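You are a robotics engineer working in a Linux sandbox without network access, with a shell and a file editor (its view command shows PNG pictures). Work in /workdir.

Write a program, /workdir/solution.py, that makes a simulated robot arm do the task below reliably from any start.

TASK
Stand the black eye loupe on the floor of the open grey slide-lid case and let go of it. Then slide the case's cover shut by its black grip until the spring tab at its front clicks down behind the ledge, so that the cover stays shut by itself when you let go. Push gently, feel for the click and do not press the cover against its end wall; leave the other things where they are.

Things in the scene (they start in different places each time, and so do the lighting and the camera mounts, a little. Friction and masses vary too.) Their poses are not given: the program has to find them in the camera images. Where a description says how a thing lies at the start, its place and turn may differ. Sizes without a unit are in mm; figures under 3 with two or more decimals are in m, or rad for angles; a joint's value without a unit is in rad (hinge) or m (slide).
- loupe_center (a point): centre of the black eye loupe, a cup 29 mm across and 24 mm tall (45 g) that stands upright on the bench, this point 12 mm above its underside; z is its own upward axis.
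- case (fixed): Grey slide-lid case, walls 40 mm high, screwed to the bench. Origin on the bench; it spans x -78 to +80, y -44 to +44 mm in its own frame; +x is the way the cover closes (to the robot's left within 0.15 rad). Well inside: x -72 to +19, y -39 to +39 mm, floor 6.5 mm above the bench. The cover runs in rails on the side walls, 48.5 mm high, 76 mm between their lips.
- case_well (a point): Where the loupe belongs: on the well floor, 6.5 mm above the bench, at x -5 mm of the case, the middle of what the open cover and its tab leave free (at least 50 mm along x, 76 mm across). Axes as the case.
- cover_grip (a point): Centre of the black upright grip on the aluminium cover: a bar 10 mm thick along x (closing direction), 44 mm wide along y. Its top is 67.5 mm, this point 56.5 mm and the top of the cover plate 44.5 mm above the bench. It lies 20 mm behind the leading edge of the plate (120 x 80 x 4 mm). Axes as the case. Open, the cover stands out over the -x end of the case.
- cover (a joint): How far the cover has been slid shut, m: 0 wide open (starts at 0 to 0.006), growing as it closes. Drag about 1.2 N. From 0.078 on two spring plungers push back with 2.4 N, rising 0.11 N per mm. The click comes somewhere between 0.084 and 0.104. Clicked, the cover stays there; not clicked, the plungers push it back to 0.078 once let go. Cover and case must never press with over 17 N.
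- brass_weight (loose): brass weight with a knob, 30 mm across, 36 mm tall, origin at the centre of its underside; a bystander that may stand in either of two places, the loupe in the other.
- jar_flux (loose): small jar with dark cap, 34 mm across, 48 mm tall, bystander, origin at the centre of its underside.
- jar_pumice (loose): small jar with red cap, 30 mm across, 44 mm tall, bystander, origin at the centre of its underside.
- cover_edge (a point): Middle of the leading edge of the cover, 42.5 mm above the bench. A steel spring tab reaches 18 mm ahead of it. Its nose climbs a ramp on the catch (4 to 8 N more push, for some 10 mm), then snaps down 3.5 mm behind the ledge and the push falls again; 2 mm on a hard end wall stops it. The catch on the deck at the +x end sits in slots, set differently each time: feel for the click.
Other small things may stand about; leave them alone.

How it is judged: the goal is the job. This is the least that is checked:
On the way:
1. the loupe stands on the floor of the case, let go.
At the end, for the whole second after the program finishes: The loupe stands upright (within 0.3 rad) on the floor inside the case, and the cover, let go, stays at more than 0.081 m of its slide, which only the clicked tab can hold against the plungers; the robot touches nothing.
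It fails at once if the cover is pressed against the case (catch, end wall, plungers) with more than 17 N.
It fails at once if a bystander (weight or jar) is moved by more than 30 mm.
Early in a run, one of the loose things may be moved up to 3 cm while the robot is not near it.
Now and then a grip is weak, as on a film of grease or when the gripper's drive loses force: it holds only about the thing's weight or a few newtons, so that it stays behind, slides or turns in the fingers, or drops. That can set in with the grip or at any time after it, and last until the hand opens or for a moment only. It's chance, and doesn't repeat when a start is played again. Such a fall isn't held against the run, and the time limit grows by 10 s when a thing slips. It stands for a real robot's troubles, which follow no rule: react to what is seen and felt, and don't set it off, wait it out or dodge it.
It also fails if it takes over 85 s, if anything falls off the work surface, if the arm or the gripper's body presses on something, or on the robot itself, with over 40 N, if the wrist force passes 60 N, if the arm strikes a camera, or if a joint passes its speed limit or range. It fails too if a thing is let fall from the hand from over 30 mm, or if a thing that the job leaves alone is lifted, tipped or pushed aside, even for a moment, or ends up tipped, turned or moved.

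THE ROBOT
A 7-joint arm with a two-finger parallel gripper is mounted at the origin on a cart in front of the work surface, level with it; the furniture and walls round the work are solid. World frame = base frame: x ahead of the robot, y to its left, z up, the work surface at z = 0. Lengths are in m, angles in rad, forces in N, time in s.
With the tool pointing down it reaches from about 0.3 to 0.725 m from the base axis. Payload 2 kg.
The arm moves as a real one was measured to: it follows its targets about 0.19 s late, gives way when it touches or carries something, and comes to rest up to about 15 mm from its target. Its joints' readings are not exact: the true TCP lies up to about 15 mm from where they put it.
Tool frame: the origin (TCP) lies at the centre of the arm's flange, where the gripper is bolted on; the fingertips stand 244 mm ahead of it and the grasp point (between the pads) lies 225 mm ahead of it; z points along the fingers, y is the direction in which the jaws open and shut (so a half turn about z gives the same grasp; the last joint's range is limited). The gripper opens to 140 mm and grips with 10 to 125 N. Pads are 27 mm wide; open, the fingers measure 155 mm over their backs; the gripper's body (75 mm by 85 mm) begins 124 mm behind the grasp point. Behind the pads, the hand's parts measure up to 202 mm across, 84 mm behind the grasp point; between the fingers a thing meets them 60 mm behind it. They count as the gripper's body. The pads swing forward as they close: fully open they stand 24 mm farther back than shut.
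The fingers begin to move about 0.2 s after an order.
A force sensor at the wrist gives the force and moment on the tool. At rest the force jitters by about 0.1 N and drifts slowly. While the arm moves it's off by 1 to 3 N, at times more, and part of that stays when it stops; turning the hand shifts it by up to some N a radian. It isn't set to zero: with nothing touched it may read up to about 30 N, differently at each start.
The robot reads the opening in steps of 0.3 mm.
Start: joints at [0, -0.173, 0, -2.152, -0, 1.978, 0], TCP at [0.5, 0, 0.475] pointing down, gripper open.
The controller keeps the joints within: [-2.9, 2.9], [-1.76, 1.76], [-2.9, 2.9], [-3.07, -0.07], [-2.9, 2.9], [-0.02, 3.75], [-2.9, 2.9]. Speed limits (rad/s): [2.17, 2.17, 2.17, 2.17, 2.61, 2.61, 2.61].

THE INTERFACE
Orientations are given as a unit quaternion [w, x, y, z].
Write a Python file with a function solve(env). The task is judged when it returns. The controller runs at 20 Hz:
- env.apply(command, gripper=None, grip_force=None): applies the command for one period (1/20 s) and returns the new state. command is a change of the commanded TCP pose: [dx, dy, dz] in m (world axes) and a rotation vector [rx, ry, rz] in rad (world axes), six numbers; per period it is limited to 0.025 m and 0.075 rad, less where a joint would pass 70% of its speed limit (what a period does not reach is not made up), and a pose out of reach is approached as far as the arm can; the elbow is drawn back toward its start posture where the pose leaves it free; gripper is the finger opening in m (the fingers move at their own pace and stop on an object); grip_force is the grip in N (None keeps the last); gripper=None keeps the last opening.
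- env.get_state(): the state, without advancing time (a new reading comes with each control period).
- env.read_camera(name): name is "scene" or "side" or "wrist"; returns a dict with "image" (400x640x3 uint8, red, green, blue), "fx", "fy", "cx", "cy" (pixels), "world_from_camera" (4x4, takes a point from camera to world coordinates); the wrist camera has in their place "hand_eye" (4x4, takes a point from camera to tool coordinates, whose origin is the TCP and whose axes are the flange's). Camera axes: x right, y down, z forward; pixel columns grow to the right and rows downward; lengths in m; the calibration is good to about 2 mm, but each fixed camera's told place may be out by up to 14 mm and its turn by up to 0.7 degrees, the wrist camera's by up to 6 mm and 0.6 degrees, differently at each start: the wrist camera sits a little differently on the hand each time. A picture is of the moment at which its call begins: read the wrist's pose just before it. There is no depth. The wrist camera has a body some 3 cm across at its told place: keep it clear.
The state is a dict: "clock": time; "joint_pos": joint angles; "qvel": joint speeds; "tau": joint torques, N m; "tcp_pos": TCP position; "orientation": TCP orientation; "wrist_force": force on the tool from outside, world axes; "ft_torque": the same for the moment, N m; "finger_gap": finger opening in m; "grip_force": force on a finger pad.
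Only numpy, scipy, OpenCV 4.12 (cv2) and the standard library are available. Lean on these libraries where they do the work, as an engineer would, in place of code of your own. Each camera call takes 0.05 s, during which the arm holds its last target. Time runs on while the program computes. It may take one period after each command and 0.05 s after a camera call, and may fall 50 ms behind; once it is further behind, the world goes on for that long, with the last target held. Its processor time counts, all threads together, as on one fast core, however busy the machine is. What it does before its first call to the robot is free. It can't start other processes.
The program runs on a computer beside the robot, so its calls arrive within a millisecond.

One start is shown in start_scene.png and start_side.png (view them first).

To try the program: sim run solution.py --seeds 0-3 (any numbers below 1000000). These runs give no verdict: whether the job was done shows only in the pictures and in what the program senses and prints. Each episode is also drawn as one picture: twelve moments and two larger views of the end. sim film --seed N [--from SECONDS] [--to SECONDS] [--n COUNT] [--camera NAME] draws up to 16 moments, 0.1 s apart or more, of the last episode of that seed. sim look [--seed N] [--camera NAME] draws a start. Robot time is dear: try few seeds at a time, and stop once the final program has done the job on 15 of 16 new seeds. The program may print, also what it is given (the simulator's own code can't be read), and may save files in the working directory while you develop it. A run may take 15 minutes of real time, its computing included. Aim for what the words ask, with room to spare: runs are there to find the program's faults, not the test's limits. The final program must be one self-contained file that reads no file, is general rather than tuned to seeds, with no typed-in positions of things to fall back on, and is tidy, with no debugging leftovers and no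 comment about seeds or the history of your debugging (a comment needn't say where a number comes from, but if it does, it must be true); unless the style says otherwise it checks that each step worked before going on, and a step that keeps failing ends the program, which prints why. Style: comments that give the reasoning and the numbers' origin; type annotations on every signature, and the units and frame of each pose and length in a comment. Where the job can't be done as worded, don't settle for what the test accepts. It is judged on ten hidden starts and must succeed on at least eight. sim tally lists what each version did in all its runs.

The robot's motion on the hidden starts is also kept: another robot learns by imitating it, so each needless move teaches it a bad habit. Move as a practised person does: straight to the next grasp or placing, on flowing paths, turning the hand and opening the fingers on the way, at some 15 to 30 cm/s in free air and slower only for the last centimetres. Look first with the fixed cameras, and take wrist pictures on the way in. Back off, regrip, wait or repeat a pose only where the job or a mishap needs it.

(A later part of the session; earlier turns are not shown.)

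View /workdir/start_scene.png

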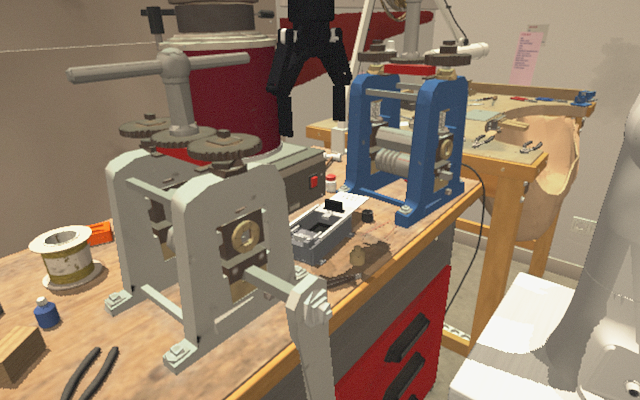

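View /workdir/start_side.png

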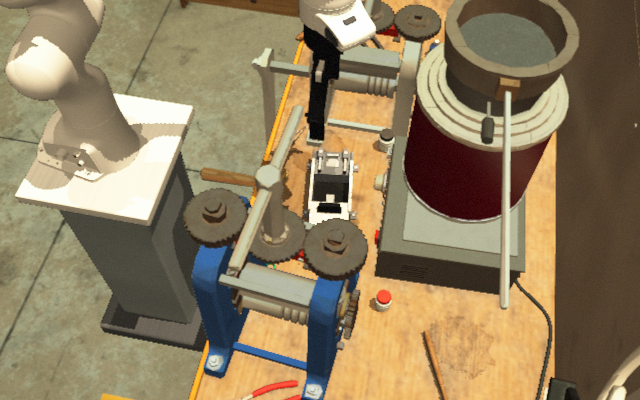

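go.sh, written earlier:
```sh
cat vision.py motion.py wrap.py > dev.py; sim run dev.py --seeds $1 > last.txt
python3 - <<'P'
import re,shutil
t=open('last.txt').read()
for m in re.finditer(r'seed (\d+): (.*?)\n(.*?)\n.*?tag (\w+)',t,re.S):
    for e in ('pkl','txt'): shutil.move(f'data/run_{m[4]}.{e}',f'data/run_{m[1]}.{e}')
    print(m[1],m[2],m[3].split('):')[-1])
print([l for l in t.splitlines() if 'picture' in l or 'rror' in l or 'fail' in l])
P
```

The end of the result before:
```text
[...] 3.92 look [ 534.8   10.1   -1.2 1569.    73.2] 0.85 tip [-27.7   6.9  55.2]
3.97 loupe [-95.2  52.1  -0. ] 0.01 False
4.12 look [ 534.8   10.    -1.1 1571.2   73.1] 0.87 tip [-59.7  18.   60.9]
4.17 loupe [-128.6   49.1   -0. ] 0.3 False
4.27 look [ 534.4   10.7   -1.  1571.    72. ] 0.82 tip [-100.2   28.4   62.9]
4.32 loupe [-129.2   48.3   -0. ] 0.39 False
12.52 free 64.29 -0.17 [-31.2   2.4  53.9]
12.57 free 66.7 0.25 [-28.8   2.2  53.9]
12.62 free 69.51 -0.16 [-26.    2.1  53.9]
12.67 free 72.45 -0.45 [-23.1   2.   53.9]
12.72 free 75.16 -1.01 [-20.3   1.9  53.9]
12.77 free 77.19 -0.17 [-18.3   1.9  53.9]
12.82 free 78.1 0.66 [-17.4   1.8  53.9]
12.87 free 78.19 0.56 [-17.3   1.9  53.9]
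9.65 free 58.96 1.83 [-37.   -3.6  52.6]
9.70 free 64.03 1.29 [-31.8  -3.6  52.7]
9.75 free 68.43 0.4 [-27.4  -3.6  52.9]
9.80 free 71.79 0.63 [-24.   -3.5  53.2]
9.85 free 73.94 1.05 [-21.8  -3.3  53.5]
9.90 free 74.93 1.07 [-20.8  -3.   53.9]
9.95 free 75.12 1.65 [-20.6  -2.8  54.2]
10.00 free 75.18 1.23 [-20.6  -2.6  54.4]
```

```bash
cd /workdir; echo "[]" > drop.txt; cat motion.py; cat go.sh; cat wrap.py
```

```bash
cd /workdir; cat vision.py; cat pushsim.py
```

```text


# ---------------------------------------------------------------------------------------
# Motion. A hand pose is [x, y, z, yaw]: the middle of the fingertips in the world frame (m)
# and the hand's turn about world z from its start orientation (rad).
# ---------------------------------------------------------------------------------------
PERIOD, LAG = 0.05, 0.19                    # s (task sheet)
SPEED, TURN_RATE = 0.25, 0.9                # mean over a move, m/s and rad/s; peaks are pi/2 more
# Feed-forward, tuned on a model fitted to recorded moves. Rows: the world axis corrected;
# columns: the axis moved along.
LEAD = np.diag([0.03, 0.03, 0.125])                                         # s, times velocity
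INERTIA = np.array([[0.012, 0, 0.005], [0, 0.003, 0], [0, 0, 0.0035]])      # s^2, times acceleration
FRICTION = np.array([[2.4, 0, -4.0], [0, 1.0, 0], [0, 0, -1.0]]) * MM       # m, by direction
DOWN = Rotation.from_euler("x", np.pi)      # the start orientation

# The bench has a rolling mill on either side, with handles overhead (measured in pictures).
# For each part of the hand that could meet one: its offset from the hand's axis in the tool
# frame, its height above the fingertips, and the world y it has to stay between, all in m.
LANES = np.array([
    [0.000, 0.000, 0.430, -0.125, 0.020],   # top of the wrist
    [0.047, 0.086, 0.280, -0.220, 0.090],   # the two corners of the knob on the last link
    [0.086, 0.047, 0.280, -0.220, 0.090],
    [-0.076, 0.000, 0.223, -0.210, 0.112],  # wrist camera
    [0.000, 0.063, 0.130, -0.230, 0.120],   # finger links
    [0.000, -0.063, 0.130, -0.230, 0.120]])


def lean(y: float, yaw: float) -> float:
    """How far (rad, toward world +y) a hand at world y (m) must lean to clear the mills."""
    part_y = y + LANES[:, 0] * np.sin(yaw) - LANES[:, 1] * np.cos(yaw)
    needed = (np.clip(part_y, LANES[:, 3], LANES[:, 4]) - part_y) / LANES[:, 2]
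    return float(needed[np.argmax(np.abs(needed))])


def stroke_time(distance: float, turning: float = 0.0) -> float:
    """Duration (s) of a stroke in free air over a distance (m) and a turn (rad)."""
    return max(0.3 + distance / SPEED, abs(turning) / TURN_RATE)


class Failure(Exception):
    """A step that cannot be made to work; the message says why."""


class Arm:
    """Moves the fingertips along a sum of overlapping smooth strokes.

    Joint friction leaves the arm several mm off its target, so the measured fingertip
    position is servoed onto the path as it was one lag ago.
    """

    def __init__(self, env: Any) -> None:
        self.env, self.state = env, env.get_state()
        self.flange_target = np.array(self.state["tcp_pos"])        # world, m
        self.rotation_target = tool_rotation(self.state)
        self.origin = np.append(self.tip, 0.0)
        self.strokes: list[tuple[float, float, Array]] = []         # start s, duration s, pose change
        self.creep_start, self.creep_velocity = 0.0, np.zeros(4)    # s; world, m/s
        self.trim = np.zeros(3)                                     # integral correction, world, m
        self.soft_axis = np.zeros(3)    # world unit vector along which contact is not servoed out
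        self.opening, self.grip = self.state["finger_gap"], 20.0    # m, N

    @property
    def time(self) -> float:
        """The robot's clock, s."""
        return self.state["clock"]

    @property
    def tip(self) -> Array:
        """Measured middle of the fingertips, world, m."""
        return self.state["tcp_pos"] + tool_rotation(self.state).apply([0, 0, TIP_Z])

    @property
    def force(self) -> Array:
        """Wrist force with its unknown offset, world axes, N."""
        return np.array(self.state["wrist_force"])

    @property
    def goal(self) -> Array:
        """The hand pose at which all strokes end."""
        return self.origin + sum(change for _, _, change in self.strokes)

    def path(self, time: float) -> Array:
        """The planned hand pose at a time (s)."""
        pose = self.origin + self.creep_velocity * max(time - self.creep_start, 0.0)
        for start, duration, change in self.strokes:
            pose += change * (1 - np.cos(np.pi * np.clip((time - start) / duration, 0, 1))) / 2
        return pose

    def stroke(self, change: Any, duration: Optional[float] = None, delay: float = 0.0) -> float:
        """Add a change of hand pose to whatever is under way; returns when it ends (s)."""
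        change = np.asarray(change, float)
        if duration is None:
            duration = stroke_time(np.linalg.norm(change[:3]), change[3])
        self.strokes.append((self.time + delay, duration, change))
        return self.time + delay + duration

    def travel(self, point: Array, yaw: Optional[float] = None, duration: Optional[float] = None,
               delay: float = 0.0) -> float:
        """A level stroke that ends over a world point (m), at `yaw` (rad) if given."""
        goal = self.goal
        return self.stroke([*(point[:2] - goal[:2]), 0, 0 if yaw is None else yaw - goal[3]], duration, delay)

    def climb(self, z: float, duration: Optional[float] = None, delay: float = 0.0) -> float:
        """An upright stroke that ends at world height z (m)."""
        return self.stroke([0, 0, z - self.goal[2], 0], duration, delay)

    def creep(self, velocity: Array, jump: Any = 0.0) -> None:
        """Go on at a steady velocity (world, m/s), after shifting the path at once by `jump` (m)."""
        self.origin += self.creep_velocity * (self.time - self.creep_start)
        self.origin[:3] += jump
        self.creep_start, self.creep_velocity = self.time, np.append(velocity, 0.0)

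    def halt(self) -> None:
        """Stop creeping and drop what is left of the strokes."""
        self.origin, self.strokes, self.creep_velocity = self.path(self.time), [], np.zeros(4)

    def step(self) -> None:
        """One control period."""
        now, pose, later = (self.path(self.time + k * PERIOD) for k in range(3))
        velocity, acceleration = (later - now)[:3] / (2 * PERIOD), (later - 2 * pose + now)[:3] / PERIOD ** 2
        error = self.path(self.time + PERIOD - LAG)[:3] - self.tip
        self.trim += 1.4 * PERIOD * np.clip(error - self.soft_axis * (error @ self.soft_axis), -4 * MM, 4 * MM)
        self.trim = np.clip(self.trim, -0.02, 0.02)
        tips = (pose[:3] + self.trim + 0.8 * error
                + LEAD @ velocity + INERTIA @ acceleration + FRICTION @ np.tanh(velocity / 0.02))
        rotation = Rotation.from_euler("zx", [pose[3], -lean(pose[1], pose[3])]) * DOWN
        spin = (rotation * self.rotation_target.inv()).as_rotvec()
        spin *= min(1.0, 0.074 / max(np.linalg.norm(spin), 1e-9))      # the controller's limits
        self.rotation_target = Rotation.from_rotvec(spin) * self.rotation_target
        flange = tips - self.rotation_target.apply([0, 0, TIP_Z])
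        shift = flange - self.flange_target
        shift *= min(1.0, 0.024 / max(np.linalg.norm(shift), 1e-9))
        self.flange_target += shift
        self.state = self.env.apply(np.concatenate([shift, spin]), self.opening, self.grip)

    def run(self, end: float, done: Callable[[], bool] = lambda: False) -> bool:
        """Keep moving until the time `end` (s), or until done(), which then returns True."""
        while not done():
            if self.time >= end:
                return False
            self.step()
        return True

    def off_goal(self) -> float:
        """Level distance of the fingertips from the goal, m."""
        return float(np.linalg.norm((self.goal[:3] - self.tip)[:2]))

    def look(self, mount_error: Array) -> View:
        """Take a wrist picture; see View for `mount_error`."""
        state = self.env.get_state()
        view = View(self.env.read_camera("wrist"), state, mount_error)
        self.state = self.env.get_state()
        return view


# ---------------------------------------------------------------------------------------
# The job. Heights are of the fingertips above the bench, m.
# ---------------------------------------------------------------------------------------
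OPENING = 45 * MM           # 8 mm to spare on each side of the loupe, and of the hand in the well
GRASP_Z = 5 * MM            # the pads cover the upper three quarters of the loupe
HOVER_Z = 62 * MM           # over the rails, the weight and the jars
CARRY_Z = 70 * MM           # the held loupe is 15 mm over the rails
OVER_GRIP_Z = 82 * MM       # the empty fingers are 14 mm over the grip
PUSH_Z = 54 * MM            # 9 mm over the cover plate, 13 mm of finger on the grip
CLOSED_ON_LOUPE = 17 * MM   # well under its width, yet short of flicking it away if it slips out
FREE_SLIDE = 78 * MM        # the plungers begin here
LATCHED_SLIDE = 81 * MM     # only the clicked tab holds the cover beyond this
DRAG = 1.2                  # N
MOST_PUSH = 15.5            # N: the latest, stiffest catch needs 14.5, and 17 is the limit
LENS_CONTRAST = 0.12        # a loupe shows 0.2 to 0.5, anything else under 0.08


@dataclass
class Grasp:
    """How to take the loupe."""
    yaw: float          # of the hand, rad
    offset: Array       # from the loupe's axis to the middle of the pads, world, m
    room: float         # between the open fingers and the case, m
    beside: float       # the same for other things, m
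    merit: float


def work_yaw(case: Array) -> float:
    """The hand's yaw (rad) at the case: jaws across the well, camera toward the catch."""
    return float(case[3] - np.pi)


def plan_grasp(case: Array, loupe: Array, clutter: Callable[[Array], Array], yaw_now: float) -> Grasp:
    """The grasp of the loupe (world, m) with most room, least leaning, and least turning
    from `yaw_now` (rad) by way of the grasp to the case."""
    outline = np.array([(x, side * y, 0) for side in (-1, 1) for x in np.linspace(-PAD_HALF, PAD_HALF, 5)
                        for y in (LOUPE_R + 4 * MM, OPENING / 2 + FINGER)])
    grasps = []
    for yaw in work_yaw(case) + np.radians(np.arange(-40, 131, 10)):
        turning, leaning = abs(yaw - yaw_now) + abs(yaw - work_yaw(case)), abs(lean(loupe[1], yaw))
        for along_pads in (0.0, -4 * MM, 4 * MM):
            offset = turn(yaw)[:, 0] * along_pads
            fingers = loupe + offset + outline @ turn(yaw).T
            room, beside = case_distance(case, fingers).min(), clutter(fingers).min()
            # Room counts up to 10 mm; the rest is weighed in m of room per rad or per m.
            merit = (min(room, 10 * MM) + min(beside, 10 * MM) + 2 * min(room - 4 * MM, 0)
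                     - 3 * MM * turning - 0.5 * MM * abs(yaw - work_yaw(case))
                     - 20 * MM * leaning - 0.6 * abs(along_pads))
            grasps.append(Grasp(yaw, offset, room, beside, merit))
    return max(grasps, key=lambda grasp: grasp.merit)


def plain_push(slide: float) -> float:
    """The push (N) that drag and plungers alone call for at a slide (m)."""
    return DRAG + (2.4 + 110 * (slide - FREE_SLIDE) if slide > FREE_SLIDE - MM else 0.0)


class Catch:
    """Pushes the cover over its catch by feel.

    As recorded, the push steps up at the ramp's foot, falls by 1.5 to 4 N at its crest
    6.5 mm on, and falls to plain_push() at the click 4.3 mm after that; the end wall follows
    2.3 mm later. The arm is a soft spring that answers 0.1 s late, so it has to ease off at
    the crest already: it then coasts about as far as the click and stops short of the wall.
    """

    def __init__(self, arm: Arm, ahead: Array, feel: Callable[[], tuple[float, float]]) -> None:
        """ahead: the way the cover closes, world unit vector; feel() gives slide (m) and push (N)."""
        self.arm, self.ahead, self.feel = arm, ahead, feel
        self.slides, self.pushes = (list(values) for values in zip(*[feel()] * 5))
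        arm.soft_axis = ahead

    def step(self) -> tuple[float, float, float]:
        """One period; returns the slide (m), its advance (m) and the push beyond plain_push() (N)."""
        self.arm.step()
        slide, push = self.feel()
        self.slides.append(slide)
        self.pushes.append(push)
        LOG('push',round(slide*1e3,2),round(push,2),round(self.lead()*1e3,1))
        return slide, slide - self.slides[-2], push - plain_push(slide)

    def lead(self) -> float:
        """How far (m) the path is ahead of the fingertips: 1 mm of it pushes with some 0.8 N."""
        return float((self.arm.path(self.arm.time)[:3] - self.arm.tip) @ self.ahead)

    def hold_lead(self, lead: float) -> None:
        """Stop the path that far (m) ahead of the fingertips."""
        self.arm.creep(np.zeros(3), self.ahead * (lead - self.lead()))

    def climb(self) -> Optional[tuple[float, float]]:
        """Creep up to the crest; returns the slide there (m) and the ramp's extra push (N)."""
        self.arm.creep(self.ahead * 0.022)
        foot, slowed, end = self.slides[-1], False, self.arm.time + 9.0
        while self.arm.time < end and min(self.pushes[-2:]) < MOST_PUSH and self.slides[-1] < 110 * MM:
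            level = np.mean(self.pushes[-4:])
            slide, advance, _ = self.step()
            ramp = level - plain_push(self.slides[-2])
            if ramp < 2.0:                      # half of the least that the ramp adds
                foot = self.slides[-2]
            elif level - self.pushes[-1] > 1.8:
                return self.slides[-2], ramp
            # The fall may be missed; and after a stiff ramp the hand leaps, so brake sooner.
            elif slide + 2 * advance > foot + np.interp(ramp, [5.0, 6.3], [9.3, 7.4]) * MM:
                return max(self.slides[-2], foot + 6.8 * MM), ramp
            elif not slowed and ramp > 3.0:
                self.arm.creep(self.ahead * 0.012)
                slowed = True
        return None

    def click(self, wary: bool) -> bool:
        """Returns whether the click was felt. If `wary`, only the travel counts as proof of it."""
        top = self.climb()
        if top is None:
            return False
        crest, ramp = top
        full = self.lead()
        eased = full - 1.35 * MM * ramp         # leaves about the plain push
        LOG('crest',crest,ramp)
        # The faster the hand already goes, the harder it has to brake.
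        self.hold_lead(eased - 3 * MM - 7 * max(self.slides[-1] - self.slides[-2] - 0.7 * MM, 0.0))
        periods, reached = 1, crest - MM
        for nudge in range(10):
            still_from, advance = self.arm.time + 0.17, 1.0
            while self.arm.time < still_from or advance > 0.3 * MM:
                slide, advance, extra = self.step()
                fell = advance > 0.5 * MM and extra < 1.0 and slide > crest + 3.8 * MM
                if (fell and not wary) or slide > crest + (6.2 if wary else 5.5) * MM:
                    return True
            if max(self.pushes[-6:]) > MOST_PUSH:
                break
            # At rest between crest and click. A steady push would fling the cover from the
< truncated lines 287-444 >
...n)
        while arm.time < end + 1.0 and arm.tip[2] > z + within:
            arm.step()
            # 6 N is twice what moving alone puts on the sensor.
            if arm.force[2] - free[2] > 6.0 or self.lost():
                arm.halt()
                arm.climb(arm.tip[2], 0.1)
                LOG('blocked',arm.force-free,to_case(self.case,arm.tip)*1e3)
                return False
        return True

    def grasp(self, grasp: Grasp) -> bool:
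        """Go down round the loupe and close on it."""
        arm = self.arm
        dip = 18 * MM * abs(lean(arm.goal[1], grasp.yaw))       # of a leaning pad's lowest corner
        arm.climb(self.case[2] + GRASP_Z + dip, 0.75)
        arm.run(arm.time + 0.1)
        self.look()
        if self.see_loupe(self.at(*self.loupe), 8 * MM):
            arm.travel(self.at(*self.loupe) + grasp.offset, None, 0.25)
        # The fingers answer 0.2 s late, by when the hand has come down the last 6 mm.
        if not self.lower(self.case[2] + GRASP_Z + dip, 0.5, 6 * MM):
            return False
        arm.opening, self.handled = CLOSED_ON_LOUPE, True
        arm.run(arm.time + 0.6, lambda: not self.slack())
        self.hang = arm.tip[2] - self.case[2]
        LOG('gripped',arm.state['finger_gap'],arm.state['grip_force'],(to_case(self.case,arm.tip)-self.loupe)*1e3)
        return not (self.lost() or self.slack()) and arm.state["finger_gap"] < 2 * LOUPE_R + 4 * MM

    def lift(self) -> bool:
        """Raise the loupe, first drawing it away from the case if it stands close beside it.

        Returns False as soon as the grip is felt or seen to fail.
        """
        arm = self.arm
        near = self.at(*self.loupe) + ring(MM, 24)
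        distance = case_distance(self.case, near)
        short, delay = LOUPE_R + 6 * MM - distance.mean(), 0.0
        if short > 0:
            arm.stroke([*(near[np.argmax(distance)] - near.mean(axis=0))[:2] * short / MM, 3 * MM, 0], 0.4)
            delay = 0.2
        arm.climb(self.case[2] + (CARRY_Z if self.cover_open() else OVER_GRIP_Z + self.hang), 0.7, delay)
        arm.step()
        self.look()
        self.held = np.zeros(3)
        seen, gripped_at = self.see_held(), self.held
        if arm.run(arm.time + 1.0, lambda: self.slack() or arm.tip[2] > self.case[2] + self.hang + 12 * MM) and self.slack():
            return False
        self.look()
        # The camera looks at the pads askew: sliding down 5 mm shifts the lens by 1.7 mm.
        slid = seen and (not self.see_held() or np.linalg.norm((self.held - gripped_at)[:2]) > 1.7 * MM)
        return not (slid or self.slack())

    def cover_open(self) -> bool:
        """Whether the cover leaves the hand room enough in the well."""
        return self.case[4] < 10 * MM

    def well_target(self) -> Array:
        """Where the fingertips go (world, m) to have pads and loupe in the middle of the well."""
        return self.at(self.well_middle(), 0, 0) - turn(work_yaw(self.case))[:, 0] * self.held[0] / 2

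    def carry(self) -> bool:
        """Bring the loupe over the well, in a curve round the grip if it starts behind it."""
        arm = self.arm
        x, y, _ = to_case(self.case, arm.goal[:3])
        end = arm.time
        if x < GRIP_X + 20 * MM and abs(y) > GRIP_HALF_Y:
            end = arm.travel(self.at(self.well_middle(), y, 0), work_yaw(self.case))
        delay = 0.4 * (end - arm.time)
        end = max(end, arm.travel(self.well_target(), work_yaw(self.case), None, delay))
        arm.run(end - 0.15, self.lost)
        while arm.time < end + 2.0 and not self.lost():
            fresh = self.look()
            self.see_held()
            arm.travel(self.well_target(), work_yaw(self.case), 0.3)
            if (fresh or arm.time > end + 0.4) and arm.off_goal() < 10 * MM:
                return True
        return False

    def set_down(self, surface: float) -> bool:
        """Lower the loupe until a surface at a height over the bench (m) bears it, and let go."""
        arm = self.arm
        base = self.case[2] + surface
        # A stroke down to 6 mm above the surface, on top of a creep that then finds it.
        slow_from, creep = min(base + self.hang + 6 * MM, arm.goal[2]), 0.016
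        duration = stroke_time(2.5 * (arm.goal[2] - slow_from))
        arm.creep(np.array([0, 0, -creep]))
        if self.lower(slow_from + creep * duration, duration, 0.0):
            arm.run(arm.time + 0.1)
            free, arm.soft_axis = arm.force[2], np.array([0.0, 0.0, 1.0])
            arm.run(arm.time + 1.5, lambda: arm.force[2] - free > 3.0 or arm.tip[2] < base + 1.5 * MM)
            LOG('down',(to_case(self.case,arm.tip)*1e3).round(1),arm.force[2]-free,(arm.tip[2]-base-self.hang)*1e3)
            arm.halt()
            arm.climb(arm.tip[2] - MM, 0.1)
        elif self.lost() or arm.tip[2] > base + LOUPE_H:
            return False        # dropped, or caught on a rim; lower down it has only slid in the pads
        arm.opening = OPENING
        arm.run(arm.time + 1.0, lambda: arm.state["finger_gap"] > 33 * MM)
        arm.soft_axis = np.zeros(3)
        return True

    def leave_well(self) -> bool:
        """Rise out of the well, and see that the loupe stands in it."""
        arm = self.arm
        arm.climb(self.case[2] + OVER_GRIP_Z, 0.65)
        arm.run(arm.time + 1.5, lambda: arm.tip[2] > self.case[2] + 27 * MM)
        self.look()
        return self.see_stowed()

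    def stow(self) -> bool:
        """One try at moving the loupe into the well."""
        grasp = None if self.loupe is None else self.choose_grasp()
        if grasp is None or self.covered(grasp):
            self.uncover()
            grasp = None if self.loupe is None else plan_grasp(
                self.case, self.at(*self.loupe), lambda points: np.ones(len(points)), self.arm.goal[3])
        grasp = self.reach(grasp)
        if grasp is None:
            return False
        if not (self.grasp(grasp) and self.lift()):
            self.arm.halt()
            if self.arm.opening == CLOSED_ON_LOUPE and not self.lost():
                self.set_down(0.0)
            return False
        if not (self.cover_open() or self.reopen()):
            return False
        for _ in range(3):
            if self.carry() and self.set_down(FLOOR_Z):
                return self.leave_well()
            if self.lost():
                return False
            self.arm.run(self.arm.climb(self.case[2] + CARRY_Z))
        raise Failure("the loupe does not go into the well")

    def recover(self) -> bool:
        """After a mishap, find the loupe again; returns whether it already stands in the well."""
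        arm = self.arm
        arm.halt()
        arm.opening = OPENING
        arm.run(arm.time + 0.5, lambda: arm.state["finger_gap"] > 33 * MM)
        arm.run(arm.climb(max(arm.goal[2], self.case[2] + HOVER_Z), 0.6) + LAG)
        self.loupe = None
        for from_above in (False, True):
            if from_above:
                # Out from under the mills' handles first, and only then up.
                arm.run(arm.climb(self.case[2] + OVER_GRIP_Z + 10 * MM, 0.4))
                end = arm.travel(self.overview, 0.0)
                arm.run(arm.time + 0.6 * (end - arm.time))
                arm.opening = 0.14
                arm.run(max(end, arm.climb(self.overview[2])) + LAG)
                self.see_slide()
            self.look()
            if self.see_stowed():
                return True
            if self.see_loupe(arm.tip, 0.22 if from_above else 58 * MM):
                break
        return False

    # ----- the cover -----

    def slide_at_tips(self) -> float:
        """The slide (m) at which the back of the grip would touch the fingers."""
        axis = tool_rotation(self.arm.state).apply([0, 0, -1]) @ turn(self.case[3])
        x, _, z = to_case(self.case, self.arm.tip)
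        overhang = max(axis[0], 0.0) * (GRIP_TOP - z)       # leaning fingers meet the grip's top first
        return x + overhang + PAD_HALF + GRIP_HALF_X - GRIP_X

    def behind_grip(self, slide: float) -> Array:
        """Where upright fingertips are (world, m) when they touch the back of the grip at a slide (m)."""
        return self.at(GRIP_X + slide - GRIP_HALF_X - PAD_HALF, 0, PUSH_Z)

    def get_behind_grip(self) -> None:
        """Close the fingers and bring them down just behind the cover's grip."""
        arm = self.arm
        arm.opening = 0.0
        for _ in range(2):
            target = self.behind_grip(self.case[4] - 11 * MM)
            end = arm.travel(target, work_yaw(self.case))
            arm.climb(self.case[2] + OVER_GRIP_Z, max(end - arm.time, 0.6))
            arm.run(end + 1.0, lambda: arm.off_goal() < 22 * MM and arm.time > end - 0.15)
            if self.lower(target[2], 0.5, 8 * MM):
                return
            arm.run(arm.climb(self.case[2] + OVER_GRIP_Z, 0.4) + LAG)
            self.see_slide()
        raise Failure("something keeps the fingers from getting behind the grip")

    def slide_freely(self, target: Array, lead: float) -> list[Array]:
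        """Push the cover until `lead` (s) before the fingertips reach `target` (world, m).

        Returns the wrist forces (N) on the way. Only drag should be felt here.
        """
        arm = self.arm
        forces, along = [arm.force], turn(self.case[3])[:, 0]
        end = arm.travel(target, duration=0.3 + np.linalg.norm((target - arm.tip)[:2]) / 0.1)
        while arm.time < end - lead:
            arm.step()
            forces.append(arm.force)
            LOG('free',round(self.slide_at_tips()*1e3,2),round(-(arm.force-forces[0])@along,2),(to_case(self.case,arm.tip)*1e3).round(1))
            if min(abs((force - forces[0]) @ along) for force in forces[-2:]) > 7.0:
                self.back_off()
                raise Failure("the cover is blocked")
        return forces

    def back_off(self) -> None:
        """Take the push off the cover and rise clear of it."""
        arm = self.arm
        ahead = turn(self.case[3])[:, 0]
        arm.halt()
        arm.creep(np.zeros(3), -ahead * max((arm.goal[:3] - arm.tip) @ ahead, 0.0))
        arm.stroke([*(-ahead * 14 * MM), 0], 0.4)
        arm.run(arm.climb(self.case[2] + OVER_GRIP_Z + 10 * MM, 0.6, 0.2) + 0.1)
        arm.soft_axis = np.zeros(3)

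    def uncover(self) -> None:
        """Slide the cover's overhang off the loupe; as far as it goes if the loupe is unseen."""
        if self.loupe is None and self.handled:
            raise Failure("the loupe slipped and is not to be seen upright; it may lie on its side")
        if self.loupe is None and not self.cover_open():
            raise Failure("the loupe is not to be seen, not under the cover's overhang either")
        slide = FREE_SLIDE
        if self.loupe is not None:
            slide = np.clip(self.loupe[0] + 35 * MM - (EDGE_X - COVER_LEN), self.case[4] + 10 * MM, slide)
        self.get_behind_grip()
        self.slide_freely(self.behind_grip(slide), -LAG)
        self.case[4] = min(self.slide_at_tips(), FREE_SLIDE)

    def reopen(self) -> bool:
        """Nudge the cover open again with the hand that holds the loupe: it takes only 1.2 N."""
        arm = self.arm
        front = GRIP_X + GRIP_HALF_X + max(PAD_HALF, LOUPE_R - 1.5 * MM + self.held[0])
        end = arm.travel(self.at(front + self.case[4] + 8 * MM, 0, 0), work_yaw(self.case))
        arm.run(end + 1.0, lambda: self.lost() or (arm.off_goal() < 5 * MM and arm.time > end - 0.2))
        if self.lost() or not self.lower(self.case[2] + RAIL_Z + 4 * MM + self.hang, 0.45):
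            return False
        self.slide_freely(self.at(front + 2 * MM, 0, 0), -LAG)
        self.case[4] = max(to_case(self.case, arm.tip)[0] - front, 0.0)
        return True

    def shut(self, wary: bool) -> bool:
        """One try at shutting the cover; returns whether it is seen to stay shut."""
        arm = self.arm
        self.get_behind_grip()
        ahead = turn(self.case[3])[:, 0]
        # The earliest ramp begins at a slide of 72 mm. The sensor's offset is read just before.
        if self.case[4] < 50 * MM:
            zero = -np.median(self.slide_freely(self.behind_grip(62 * MM), 0.25)[-8:], axis=0) @ ahead - DRAG
        else:
            arm.run(arm.time + 0.2)
            zero = -arm.force @ ahead
        clicked = Catch(arm, ahead, lambda: (self.slide_at_tips(), -arm.force @ ahead - zero)).click(wary)
        LOG('clicked',clicked,self.slide_at_tips())
        _s=arm.step;_m=[]
        def st(): _s();_m.append((round(self.slide_at_tips()*1e3,1),round(float(-arm.force@ahead-zero),1)))
        arm.step=st
        self.back_off()
        arm.step=_s;LOG('after',np.array(_m[:5]).tolist())
        if not self.see_slide():
            return clicked
        return self.case[4] > LATCHED_SLIDE


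def solve(env: Any) -> None:
    """Stow the loupe, then shut the cover; a step that keeps failing ends the program."""
    try:
        job = Job(env)
        if not any(job.stow() or job.recover() for _ in range(5)):
            raise Failure("five tries did not get the loupe to stand in the well")
        if not any(job.shut(wary=attempt > 0) for attempt in range(3)):
            raise Failure("the cover does not stay shut")
        print("Done: the loupe is in the case and the cover is latched.")
    except Failure as failure:
        print(f"Stopped: {failure}.")
cat vision.py motion.py wrap.py > dev.py; sim run dev.py --seeds $1 > last.txt
python3 - <<'P'
import re,shutil
t=open('last.txt').read()
for m in re.finditer(r'seed (\d+): (.*?)\n(.*?)\n.*?tag (\w+)',t,re.S):
    for e in ('pkl','txt'): shutil.move(f'data/run_{m[4]}.{e}',f'data/run_{m[1]}.{e}')
    print(m[1],m[2],m[3].split('):')[-1])
print([l for l in t.splitlines() if 'picture' in l or 'rror' in l or 'fail' in l])
P

import pickle, os, traceback, zlib
np.set_printoptions(precision=2,suppress=True,linewidth=200)
DROP=eval(open('drop.txt').read());_L=[];_E=[None]
def LOG(*a): _L.append(f"{_E[0].get_state()['clock']:.2f} "+' '.join(str(x) for x in a))
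class _W:
    def __init__(s,e): s.e=e;s.log=[];s.pics=[];s.last=None;s.t0=None
    def apply(s,c,g=None,f=None):
        t=s.e.get_state()['clock']
        if DROP and g==CLOSED_ON_LOUPE and s.t0 is None: s.t0=t;s.td=DROP[zlib.crc32(s.pics[0][2]['image'].tobytes())%len(DROP)];LOG('inject',s.td)
        if s.t0 is not None and s.td<t-s.t0<s.td+.22: g=.031
        st=s.e.apply(c,g,f);s.log.append((st,np.array(c),g));s.last=st;return st
    def get_state(s): s.last=s.e.get_state();return s.last
    def read_camera(s,n):
        st=s.e.get_state();p=s.e.read_camera(n);s.pics.append((n,st,p));return p
_solve=solve
def solve(env):
    w=_W(env);_E[0]=w
    try: _solve(w)
    except Exception: _L.append(traceback.format_exc())
    finally:
        tag='%08x'%zlib.crc32(w.pics[0][2]['image'].tobytes())
        pickle.dump((w.log,w.pics,_L),open(f'data/run_{tag}.pkl','wb'))
        open(f'data/run_{tag}.txt','w').write('\n'.join(_L)+'\n')
        print('tag',tag)
```

```text
from __future__ import annotations

from dataclasses import dataclass
from typing import Any, Callable, Optional

import cv2
import numpy as np
from scipy.spatial.transform import Rotation

Array = np.ndarray
MM = 1e-3

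# ---------------------------------------------------------------------------------------
# Geometry. Lengths in m. "World" is the base frame as the joint readings put it; its error
# cancels, because things and fingertips are both measured with the wrist camera.
# A case pose is [x, y, z, yaw, slide]: origin in world (z = the bench), yaw of its +x axis
# about world z in rad, and the cover's slide in m.
# ---------------------------------------------------------------------------------------
# Hand, tool frame (task sheet).
TIP_Z = 244 * MM            # flange to fingertips, jaws shut
PAD_HALF = 13.5 * MM        # half the pads' width
FINGER = 7.5 * MM           # finger thickness: (155 - 140) / 2
# Loupe (task sheet; the lens was measured in wrist pictures).
LOUPE_R, LOUPE_H = 14.5 * MM, 24 * MM
LENS_Z = 19 * MM
WEIGHT_R = 15 * MM
# Case, case frame (task sheet, unless marked as measured in wrist pictures).
CASE_X0, CASE_X1, CASE_HALF = -78 * MM, 80 * MM, 44 * MM
WELL_X1, FLOOR_Z = 19 * MM, 6.5 * MM
LIP_Y, RAIL_Z = 38 * MM, 48.5 * MM
RAIL_X1, DECK_Z = 50 * MM, 34 * MM          # measured
EDGE_X = -57 * MM                           # measured: the cover's leading edge at slide 0
COVER_LEN, COVER_HALF, COVER_Z = 120 * MM, 40 * MM, 44.5 * MM
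TAB_LEN, TAB_HALF = 18 * MM, 8 * MM         # the width is measured
GRIP_X, GRIP_HALF_X, GRIP_HALF_Y, GRIP_TOP = EDGE_X - 20 * MM, 5 * MM, 22 * MM, 67.5 * MM


def turn(yaw: float) -> Array:
    """Rotation matrix for yaw (rad) about z."""
    c, s = np.cos(yaw), np.sin(yaw)
    return np.array([[c, -s, 0.0], [s, c, 0.0], [0.0, 0.0, 1.0]])


def from_case(case: Array, points: Any) -> Array:
    """Case-frame points (m) in the world frame."""
    return np.asarray(points) @ turn(case[3]).T + case[:3]


def to_case(case: Array, points: Any) -> Array:
    """World points (m) in the case frame."""
    return (np.asarray(points) - case[:3]) @ turn(case[3])


def tool_rotation(state: dict) -> Rotation:
    """The measured orientation, world from tool."""
    return Rotation.from_quat(np.roll(state["orientation"], -1))


def tip_reach(gap: float) -> float:
    """Flange to fingertips (m) at an opening (m): the pads swing on an arc, 24 mm in all."""
    return TIP_Z - 24 * MM * (gap / 0.14) ** 2.4


class View:
    """One wrist picture with the pose it was taken from."""

    def __init__(self, shot: dict, state: dict, mount_error: Array) -> None:
        """mount_error: correction to the camera's told place on the hand, tool frame, m."""
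        self.image = shot["image"]
        # Blue parts metal from wood best; the root evens out sunlit and shaded edges.
        self.tone = cv2.GaussianBlur(np.sqrt(self.image[:, :, 2] / np.float32(255)), (0, 0), 0.7)
        self.focal = np.array([shot["fx"], shot["fy"]])
        self.centre = np.array([shot["cx"], shot["cy"]])
        self.gap = state["finger_gap"]
        self.tool = tool_rotation(state).as_matrix()
        self.flange = np.asarray(state["tcp_pos"])
        hand_eye = np.asarray(shot["hand_eye"])
        self.axes = self.tool @ hand_eye[:3, :3]                            # world from camera
        self.eye = self.from_tool(hand_eye[:3, 3] + mount_error)            # world, m

    def from_tool(self, points: Any) -> Array:
        """Tool-frame points (m) in the world frame."""
        return np.asarray(points) @ self.tool.T + self.flange

    def project(self, points: Array) -> Array:
        """World points (m) as pixels."""
        local = (points - self.eye) @ self.axes
        return local[..., :2] / local[..., 2:] * self.focal + self.centre

    def clear_mask(self) -> Array:
        """1 where the picture shows the scene, 0 where the hand may hide it."""
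        mask = np.ones(self.tone.shape, np.float32)
        half, tip = self.gap / 2, tip_reach(self.gap)
        # Each finger: the pad, and the links that widen from 55 mm behind its tip; 2 mm spare.
        for side in (-1, 1):
            for box in ([(half - 2 * MM, tip + 2 * MM), (half + 10 * MM, tip + 2 * MM),
                         (half - 2 * MM, tip - 70 * MM), (half + 14 * MM, tip - 70 * MM)],
                        [(half - 2 * MM, tip - 55 * MM), (half + 48 * MM, tip - 55 * MM),
                         (0.0, 90 * MM), (90 * MM, 90 * MM)]):
                corners = [(x, side * y, z) for x in (-16 * MM, 16 * MM) for y, z in box]
                pixels = self.project(self.from_tool(corners)).round().astype(np.int32)
                cv2.fillConvexPoly(mask, cv2.convexHull(pixels), 0.0)
        if 20 * MM < self.gap < 33 * MM:        # a loupe fills the jaws
            corners = [(x, y, tip + z) for x in (-0.02, 0.02) for y in (-half, half) for z in (-0.02, 0.008)]
            pixels = self.project(self.from_tool(corners)).round().astype(np.int32)
            cv2.fillConvexPoly(mask, cv2.convexHull(pixels), 0.0)
        return mask


def sample(image: Array, pixels: Array) -> Array:
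    """The image at a 2-D grid of pixel positions; 0 outside the picture."""
    return cv2.remap(image, pixels.astype(np.float32), None, cv2.INTER_LINEAR)


def plane_grid(middle: Array, half_x: int, half_y: int, step: float, yaw: float = 0.0) -> Array:
    """Level grid of world points round `middle`, `step` m apart; columns run along `yaw`."""
    x, y = np.meshgrid(np.arange(-half_x, half_x + 1), np.arange(-half_y, half_y + 1))
    return np.stack([x, y, 0 * x], axis=-1) * step @ turn(yaw).T + middle


def segment(start: Any, end: Any, bright: Any, count: int) -> Array:
    """Edge samples as rows [point, unit direction along it, direction to its bright side]."""
    start, end = np.asarray(start, float), np.asarray(end, float)
    along = (end - start) / np.linalg.norm(end - start)
    return np.hstack([np.linspace(start, end, count), np.tile([*along, *bright], (count, 1))])


def fit_edges(view: View, visible: Optional[Array], edges: Array,
              place: Callable[[Array, Array], Array], guess: Array, spread: Array,
              reaches: tuple[int, ...]) -> tuple[Array, Array]:
    """Pull a model's edges onto the dark-to-bright steps in a picture.

    place(parameters, model points) gives world points; `spread` is the uncertainty of
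    `guess`; `reaches` are the search distances in pixels, one for each pass.
    Returns the parameters and, per sample, 1 (edge found), 0 (not found) or NaN (hidden).
    """
    points, value = edges[:, :3], guess.copy()
    for reach in reaches:
        pixels = view.project(place(value, points))
        along = view.project(place(value, points + MM * edges[:, 3:6])) - pixels
        bright = view.project(place(value, points + MM * edges[:, 6:9])) - pixels
        normal = along[:, ::-1] * [1, -1] / np.linalg.norm(along, axis=1, keepdims=True)
        normal *= np.sign(np.sum(normal * bright, axis=1, keepdims=True))
        offsets = np.arange(-reach - 1, reach + 1.01, 0.5)
        probes = pixels[:, None] + offsets[None, :, None] * normal[:, None]
        profile = sample(view.tone, probes)
        slope = profile[:, 2:] - profile[:, :-2]
        best = 1 + np.argmax(slope[:, 1:-1] * np.exp(-0.5 * (offsets[2:-2] / reach) ** 2), axis=1)
        before, peak, after = (slope[np.arange(len(best)), best + k] for k in (-1, 0, 1))
        vertex = np.clip(0.5 * (after - before) / np.maximum(2 * peak - before - after, 1e-6), -1, 1)
        miss = offsets[best + 1] + 0.5 * vertex
        seen = sample(np.ones_like(view.tone) if visible is None else visible, probes).min(axis=1) > 0.99
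        strength = seen * np.clip((peak - 0.015) / 0.04, 0, 1)      # 0.015 is the noise floor
        # Jacobian in pixels per `spread`, so that the prior is the unit matrix.
        jacobian = np.stack([
            np.sum((view.project(place(value + 0.01 * step, points)) - pixels) * normal, axis=1) * 100
            for step in np.diag(spread)] + [np.full(len(miss), 0.5)], axis=1)
        # The last unknown is the glare, which moves every edge some 0.5 pixel to its dark side.
        prior, change = np.append((guess - value) / spread, -1.0), np.zeros(len(value) + 1)
        for scale in (reach, reach / 2, reach / 4, 0.6):            # Cauchy weights, tightening
            weight = strength / (1 + ((miss - jacobian @ change) / max(scale, 0.6)) ** 2)
            change = np.linalg.solve(jacobian.T * weight @ jacobian + np.eye(len(change)),
                                     jacobian.T @ (weight * miss) + prior)
        value = value + change[:-1] * spread
    found = (np.abs(miss - jacobian @ change) < 1.2) & (strength > 0.2)
    return value, np.where(seen, found, np.nan)


def share(found: Array, least: int) -> float:
    """The share of the visible edge samples that were found, counting at least `least`."""
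    return float(np.nansum(found) / max(np.sum(~np.isnan(found)), least))


def find_mount_error(view: View) -> tuple[Array, float]:
    """Error of the camera's told place (tool frame, m), from the outline of the fingertips."""
    inner, tip, x = view.gap / 2, tip_reach(view.gap), PAD_HALF
    outer = inner + FINGER
    edges = np.vstack([segment(*spec) for s in (-1, 1) for spec in (
        ((-x, s * (inner + MM), tip), (-x, s * (outer - MM), tip), (-1, 0, 0), 6),
        ((-x + 2 * MM, s * inner, tip), (x - 2 * MM, s * inner, tip), (0, -s, 0), 12),
        ((-x, s * outer, tip - 2 * MM), (-x, s * outer, tip - 40 * MM), (0, s, 0), 12),
        ((x, s * inner, tip - 2 * MM), (x, s * inner, tip - 40 * MM), (0, -s, 0), 12))])
    # Coarse search over the told 6 mm and 0.6 degrees (2.4 mm at the tips), by contrast.
    shifts = plane_grid(np.zeros(3), 10, 10, MM).reshape(-1, 1, 3)
    dark, light = (sample(view.tone, view.project(view.from_tool(edges[:, :3] + k * edges[:, 6:] - shifts)))
                   for k in (-2.5 * MM, 2.5 * MM))
    guess = shifts[np.argmax(np.minimum(light - dark, 0.2).sum(axis=1)), 0]
    error, found = fit_edges(view, None, edges, lambda e, p: view.from_tool(p - e),
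                             guess, np.full(3, 5 * MM), (5, 3, 2))
    return error, share(found, 1)


def case_edges(slide: float, eye: Array) -> tuple[Array, Array]:
    """Edge samples of the case (case frame, cover at slide 0), and which ride on the cover.

    `eye` is the camera in the case frame (m): it decides which edges form the outline.
    """
    edge, rear, z = EDGE_X, EDGE_X - COVER_LEN, COVER_Z
    fixed, moving = [], []
    for s in (-1, 1):
        fixed.append(segment((CASE_X0 + 4 * MM, s * CASE_HALF, RAIL_Z),
                             (RAIL_X1 - 3 * MM, s * CASE_HALF, RAIL_Z), (0, -s, 0), 20))
        fixed.append(segment((RAIL_X1, s * 40 * MM, RAIL_Z), (RAIL_X1, s * 42 * MM, RAIL_Z), (-1, 0, 0), 2))
        fixed.append(segment((CASE_X0, s * 42 * MM, RAIL_Z), (CASE_X0, s * 43 * MM, RAIL_Z), (1, 0, 0), 2))
        if slide < 0.09:
            moving.append(segment((rear + 3 * MM, s * COVER_HALF, z),
                                  (CASE_X0 - slide - 3 * MM, s * COVER_HALF, z), (0, -s, 0),
                                  2 + int(150 * (0.09 - slide))))
        if slide < 0.05:        # the well is open
            fixed.append(segment((edge + slide + 4 * MM, s * LIP_Y, RAIL_Z),
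                                 (WELL_X1 - 3 * MM, s * LIP_Y, RAIL_Z), (0, s, 0), 14))
            fixed.append(segment((WELL_X1, s * 2 * MM, DECK_Z), (WELL_X1, s * 24 * MM, DECK_Z), (1, 0, 0), 8))
            moving.append(segment((edge + 3 * MM, s * TAB_HALF, z),
                                  (edge + TAB_LEN - 2 * MM, s * TAB_HALF, z), (0, -s, 0), 4))
            moving.append(segment((edge + TAB_LEN, s * MM, z), (edge + TAB_LEN, s * 6 * MM, z), (-1, 0, 0), 3))
        moving.append(segment((edge, s * 12 * MM, z), (edge, s * 34 * MM, z), (-1, 0, 0), 7))
        # The grip's outline is its foot where a face is turned to the camera, else its top.
        top = z if s * (eye[0] - GRIP_X - slide) > 30 * MM else GRIP_TOP - 3 * MM
        x = GRIP_X + s * (GRIP_HALF_X + (0 if top == z else 1.5 * MM))
        moving.append(segment((x, -18 * MM, top), (x, 18 * MM, top), (s, 0, 0), 8))
    moving.append(segment((rear, -36 * MM, z), (rear, 36 * MM, z), (1, 0, 0), 12))
    fixed.append(segment((CASE_X1, -18 * MM, DECK_Z), (CASE_X1, 18 * MM, DECK_Z), (-1, 0, 0), 8))
    rides = np.repeat([0.0, 1.0], [sum(map(len, fixed)), sum(map(len, moving))])
    return np.vstack(fixed + moving), rides


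def refine_case(view: View, guess: Array, spread: Array,
                reaches: tuple[int, ...] = (6, 3, 2)) -> tuple[Array, float]:
    """The case pose that fits a picture, near `guess`, and the share of edges found."""
    edges, rides = case_edges(guess[4], to_case(guess, view.eye))
    # Blur makes the case look too near: by 4 mm from the start pose, and not at all from
    # 0.28 m, as touching the floor shows.
    sight = view.eye - guess[:3]
    too_near = 0.025 * max(sight[2] - 0.28, 0.0) * sight / sight[2]
    shift = np.outer(rides, [1, 0, 0])
    case, found = fit_edges(view, view.clear_mask(), edges,
                            lambda c, p: from_case(c, p + c[4] * shift) + too_near, guess, spread, reaches)
    return case, share(found, 50)


def find_case(view: View) -> tuple[Array, float]:
    """Search the bench below the hand for the open case; returns its pose and the fit."""
    step = 2.5 * MM
    x, y, _ = np.moveaxis(plane_grid(np.zeros(3), 76, 22, step), -1, 0)
    y, edge = np.abs(y), EDGE_X + 3 * MM
    template = np.full(x.shape, 0.65, np.float32)       # typical tones: wood, then the parts
    for x0, x1, half, tone in ((CASE_X0, CASE_X1, CASE_HALF, 0.8), (CASE_X0, RAIL_X1, CASE_HALF, 0.95),
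                               (edge, RAIL_X1, LIP_Y, 0.8), (edge, WELL_X1, LIP_Y, 0.3),
                               (edge - COVER_LEN, edge, COVER_HALF, 0.95), (edge, edge + TAB_LEN, TAB_HALF, 0.9),
                               (edge - 27 * MM, edge - 13 * MM, GRIP_HALF_Y, 0.25)):
        template[(x > x0) & (x < x1) & (y < half)] = tone
    template = template[:, 24:114]                      # x from -130 to +93 mm
    visible = view.clear_mask()
    tone = view.tone * visible + 0.7 * (1 - visible)
    middle, best = np.array([*view.flange[:2], COVER_Z]), (-1.0, np.zeros(5))
    for yaw in np.pi / 2 + np.linspace(-0.15, 0.15, 5):     # the told range of the case's turn
        grid = plane_grid(middle, 130, 80, step, yaw)
        match = cv2.matchTemplate(sample(tone, view.project(grid)), template, cv2.TM_CCOEFF_NORMED)
        _, score, _, (column, row) = cv2.minMaxLoc(match)
        if score > best[0]:
            best = score, np.array([*grid[row + 22, column + 76 - 24, :2], 0.0, yaw, 3 * MM])
    return refine_case(view, best[1], np.array([0.01, 0.01, 0.01, 0.1, 0.003]), (6, 4, 3, 2))


def find_slide(view: View, case: Array) -> tuple[float, float]:
    """The cover's slide (m) and the contrast, from its black grip with bright plate on both sides."""
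    slides = np.arange(-3, 110) * MM
    lanes = np.array([-18, -15, -12, 12, 15, 18]) * MM      # beside the tab and the shut fingers

    def tone(x: float, z: float) -> Array:
        points = np.stack(np.broadcast_arrays(GRIP_X + slides[:, None] + x, lanes, z), axis=-1)
        return sample(view.tone, view.project(from_case(case, points))).mean(axis=1)

    bar = np.mean([tone(x * MM, z) for x in (-4, 0, 4) for z in (COVER_Z + 3 * MM, GRIP_TOP - 3 * MM)], axis=0)
    contrast = np.minimum(tone(12 * MM, COVER_Z), tone(-12 * MM, GRIP_TOP - 3 * MM)) - bar
    return float(slides[np.argmax(contrast)]), float(contrast.max())


def box_distance(points: Array, x0: float, x1: float, half: float) -> Array:
    """Level distance (m, negative inside) from case-frame points to a box on the x axis."""
    dx = np.maximum(x0 - points[..., 0], points[..., 0] - x1)
    dy = np.abs(points[..., 1]) - half
    return np.hypot(np.maximum(dx, 0), np.maximum(dy, 0)) + np.minimum(np.maximum(dx, dy), 0)


def case_distance(case: Array, points: Array) -> Array:
    """Level distance (m) from world points to the case and the overhang of its cover."""
    local = to_case(case, points)
    return np.minimum(box_distance(local, CASE_X0, CASE_X1, CASE_HALF),
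                      box_distance(local, EDGE_X - COVER_LEN + case[4], 0.0, COVER_HALF))


def along_sight(view: View, points: Array, height: float) -> Array:
    """Where the lines of sight through world points (m) cross a world height (m)."""
    rays = points - view.eye
    return view.eye + rays * (height - view.eye[2]) / rays[..., 2:]


def behind_case(view: View, case: Array, points: Array, margin: float) -> Array:
    """Whether the camera sees the case, grown by `margin` (m), in the place of world points."""
    top, foot = (along_sight(view, points, case[2] + z) for z in (COVER_Z, 0.0))
    return ((case_distance(case, top) < margin)
            | (box_distance(to_case(case, foot), CASE_X0, CASE_X1, CASE_HALF) < margin))


def ring(radius: float, count: int) -> Array:
    """Points on a level circle round the origin, m."""
    angle = np.linspace(0, 2 * np.pi, count, endpoint=False)
    return radius * np.stack([np.cos(angle), np.sin(angle), 0 * angle], axis=1)


def on_ring(image: Array, radius: float, count: int, margin: int) -> Array:
    """For each pixel `margin` or more inside a square image, `count` values on a circle round it."""
    size = len(image) - 2 * margin
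    shifts = ring(radius, count)[:, :2].round().astype(int) + margin
    return np.stack([image[j:j + size, i:i + size] for i, j in shifts])


def find_lens(view: View, around: Array, radius: float,
              skip: Optional[Callable[[Array], Array]] = None) -> tuple[Array, float]:
    """Look for the loupe's bright lens in its black rim within `radius` (m) of `around`.

    `around` is the expected centre of the loupe's underside (world, m). Returns the found
    one, at the same height, and the contrast between the lens and the rim. `skip` says
    which lens positions (world, m) to pass over: the bright tab in the dark well looks alike.
    """
    step = MM if radius < 0.06 else 1.5 * MM
    margin = int(14 * MM / step)
    half = int(radius / step) + margin
    grid = plane_grid(around + [0, 0, LENS_Z], half, half, step)
    flat = sample(view.tone, view.project(grid))

    # The darkest of the lens against the third brightest of the rim, which may have glints.
    lens = np.minimum(on_ring(flat, 5.5 * MM / step, 8, margin).min(axis=0), on_ring(flat, 0, 1, margin)[0])
    contrast = lens - np.sort(on_ring(flat, 12 * MM / step, 16, margin), axis=0)[-3]
    if skip is not None:
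        contrast[skip(grid[margin:-margin, margin:-margin])] = 0
    _, score, _, (column, row) = cv2.minMaxLoc(contrast)
    peak = grid[row + margin, column + margin]
    # The centroid of the bright patch is finer than the grid.
    patch = plane_grid(peak, 24, 24, 0.5 * MM)
    tone = sample(view.tone, view.project(patch))
    lit = (tone > tone[20:29, 20:29].mean() - score / 2) & (np.linalg.norm(patch - peak, axis=2) < 12 * MM)
    centre = patch[lit].mean(axis=0) if lit.any() else peak
    return centre - [0, 0, LENS_Z], float(score)


MAP_STEP, MAP_HALF = 1.5 * MM, 52           # the clutter map reaches 78 mm from the loupe


def map_clutter(view: View, case: Array, loupe: Array) -> Callable[[Array], Array]:
    """A function from world points (m) near the loupe to their level distance (m) from
    whatever stands there besides the case: anything not wood-coloured, and the weight."""
    middle = loupe + [0, 0, 15 * MM]                    # half way up typical clutter
    grid = plane_grid(middle, MAP_HALF, MAP_HALF, MAP_STEP)
    pixels = view.project(grid)
    colour = cv2.GaussianBlur(sample(view.image, pixels).astype(np.float32), (0, 0), 1.0)
    # The loupe's own outline, from its foot to its top, is no obstacle.
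    own = np.minimum(*(np.linalg.norm((along_sight(view, grid, loupe[2] + z) - loupe)[..., :2], axis=2)
                       for z in (4 * MM, LOUPE_H))) < LOUPE_R + 3 * MM
    known = ~own & ~behind_case(view, case, grid, 3 * MM) & (sample(view.clear_mask(), pixels) > 0.99)
    # Wood is warm in sun and shade alike; paint and steel are much less so.
    warmth = (colour[..., 0] - colour[..., 2]) / (colour[..., 0] + colour[..., 2] + 10)
    taken = known & (warmth < 0.5 * np.percentile(warmth[known], 65))
    taken = cv2.morphologyEx(taken.astype(np.uint8), cv2.MORPH_OPEN, np.ones((3, 3), np.uint8))
    # Brass is as warm as wood, but yellower: look for a disc that differs so from its border.
    yellow = np.clip((colour[..., 1] - colour[..., 2]) / (np.abs(colour[..., 0] - colour[..., 2]) + 10), 0, 1)
    yellow[~known | (taken > 0)] = np.median(yellow[known])
    yellow = np.pad(yellow, 14, mode="edge")
    rim = on_ring(yellow, 11 * MM / MAP_STEP, 16, 14) - on_ring(yellow, 20 * MM / MAP_STEP, 16, 14)
    _, score, _, centre = cv2.minMaxLoc(np.sort(rim, axis=0)[3:8].mean(axis=0))     # nearly all round
    if score > 0.075:
        cv2.circle(taken, centre, round((WEIGHT_R + 3 * MM) / MAP_STEP), 1, -1)
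    free = np.minimum(cv2.distanceTransform(1 - taken, cv2.DIST_L2, 5) * MAP_STEP, 0.1)

    def distance(points: Array) -> Array:
        cell = np.clip(((points - middle)[..., :2] / MAP_STEP).round().astype(int) + MAP_HALF, 0, 2 * MAP_HALF)
        return free[cell[..., 1], cell[..., 0]]

    return distance
from model import *
exec(open('vision.py').read()+open('motion.py').read())
P=np.load('P.npy');log=loadrun('b33deb68',20)[1]
q0=[l[0] for l in log if l[0]['clock']>9.4][0]['joint_pos']
class Fake:
    def __init__(s,snap,ramp,land,fm=1,seed=0):
        Pm=P.copy();Pm[14:21]*=fm;s.s=Sim(Pm,q0);s.s.dt=.002;s.s.ext=s.ext;s.rng=np.random.default_rng(seed);T=kin(q0)[0];s.y0=(T[:3,3]+.244*T[:3,2])[1]-.03;s.c=.03
        s.snap,s.ramp,s.land=snap,ramp,land;s.wall=0;s.H=[];s.cmax=0;s.st=None
    def fwd(s,c):
        d=(c-s.snap)*1e3;f=1.2+(2.4+110*(c-.078))*(c>.078)
        if -10.8<d<-4.3: f+=s.ramp*(.9+.1*(d+10.8)/6.5)
        elif -4.3<=d<0: f+=s.land
        elif 0<=d<.8: f-=2.5
        return f
    def ext(s,tip,v,dt):
        x=tip[1]-s.y0
        while 15e3*(x-s.c)>s.fwd(s.c) and s.c<s.snap+.0023: s.c+=1e-5
        while s.c>(s.snap if s.cmax>s.snap else .078) and 15e3*(x-s.c)<1.2+110*(s.c-.078)-(s.land if s.c<s.snap else 0): s.c-=1e-5
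        s.cmax=max(s.cmax,s.c);F=max(0,15e3*(x-s.c));F=max(0,F+60*v[1]*(F>0)*(s.c>=s.snap+.0023));s.H=s.H[-19:]+[F]
        if s.c>=s.snap+.0023: s.wall=max(s.wall,np.mean(s.H))
        return np.array([0,-F,0])
    def get_state(s):
        T=kin(s.s.q)[0];return dict(clock=s.s.t,tcp_pos=T[:3,3],orientation=np.roll(R.from_matrix(T[:3,:3]).as_quat(),1),wrist_force=s.s.F+s.rng.normal(0,.33,3),finger_gap=0)
    def apply(s,c,g,f): s.s.cmd(c);s.s.run(s.s.t+.05);return s.get_state()
V=[0]
def LOG(*a):
    if a[0]=='nudge': V[0]+=1
def trial(snap,ramp,land,fm=1,seed=0,wary=False,z=0):
    V[0]=0;e=Fake(snap,ramp,land,fm,seed);arm=Arm(e);arm.origin[3]=-1.7;ahead=np.array([0,1.,0]);global lean
    l0=-(tool_rotation(arm.state)*DOWN).as_euler('zxy')[1];lean=lambda y,p:l0
    arm.stroke([0,.034,0,0],.8);arm.run(.65)
    ok=Catch(arm,ahead,lambda:(arm.tip[1]-e.y0,-arm.force[1]+z)).click(wary);t=arm.time
    arm.halt();arm.creep(np.zeros(3), -ahead * max((arm.goal[:3] - arm.tip) @ ahead, 0.0));arm.stroke([*(-ahead * 14 * MM), 0], 0.4);arm.run(arm.time+.6)
    return (t,ok,(e.cmax-snap)*1e3,e.wall,V[0]);f'snap {snap*1e3:.1f} ramp {ramp:.1f} land {land:.1f} fm {fm:.1f} z {z:.1f}: t={t:.2f} {ok} past snap {(e.cmax-snap)*1e3:.1f} wall {e.wall:.1f}'
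def rnd(k):
    g=np.random.default_rng(k);r=g.uniform(4,8);return trial(g.uniform(.084,.104),r,r*g.uniform(.45,.7),g.uniform(.7,1.3),k,False,g.normal(0,.5))
if __name__=='__main__':
    from multiprocessing import Pool
    np.set_printoptions(precision=1,suppress=True,linewidth=200)
    for GAM,NP in ((1,1),):
        with Pool(4) as p: r=np.array(p.map(rnd,range(96)),float)
        print(GAM,NP,'t',r[:,0].mean(),'ok',r[:,1].mean(),'latched',(r[:,2]>0).mean(),'wall',np.sort(r[:,3])[-16:],np.bincount(r[:,4].astype(int)))
```

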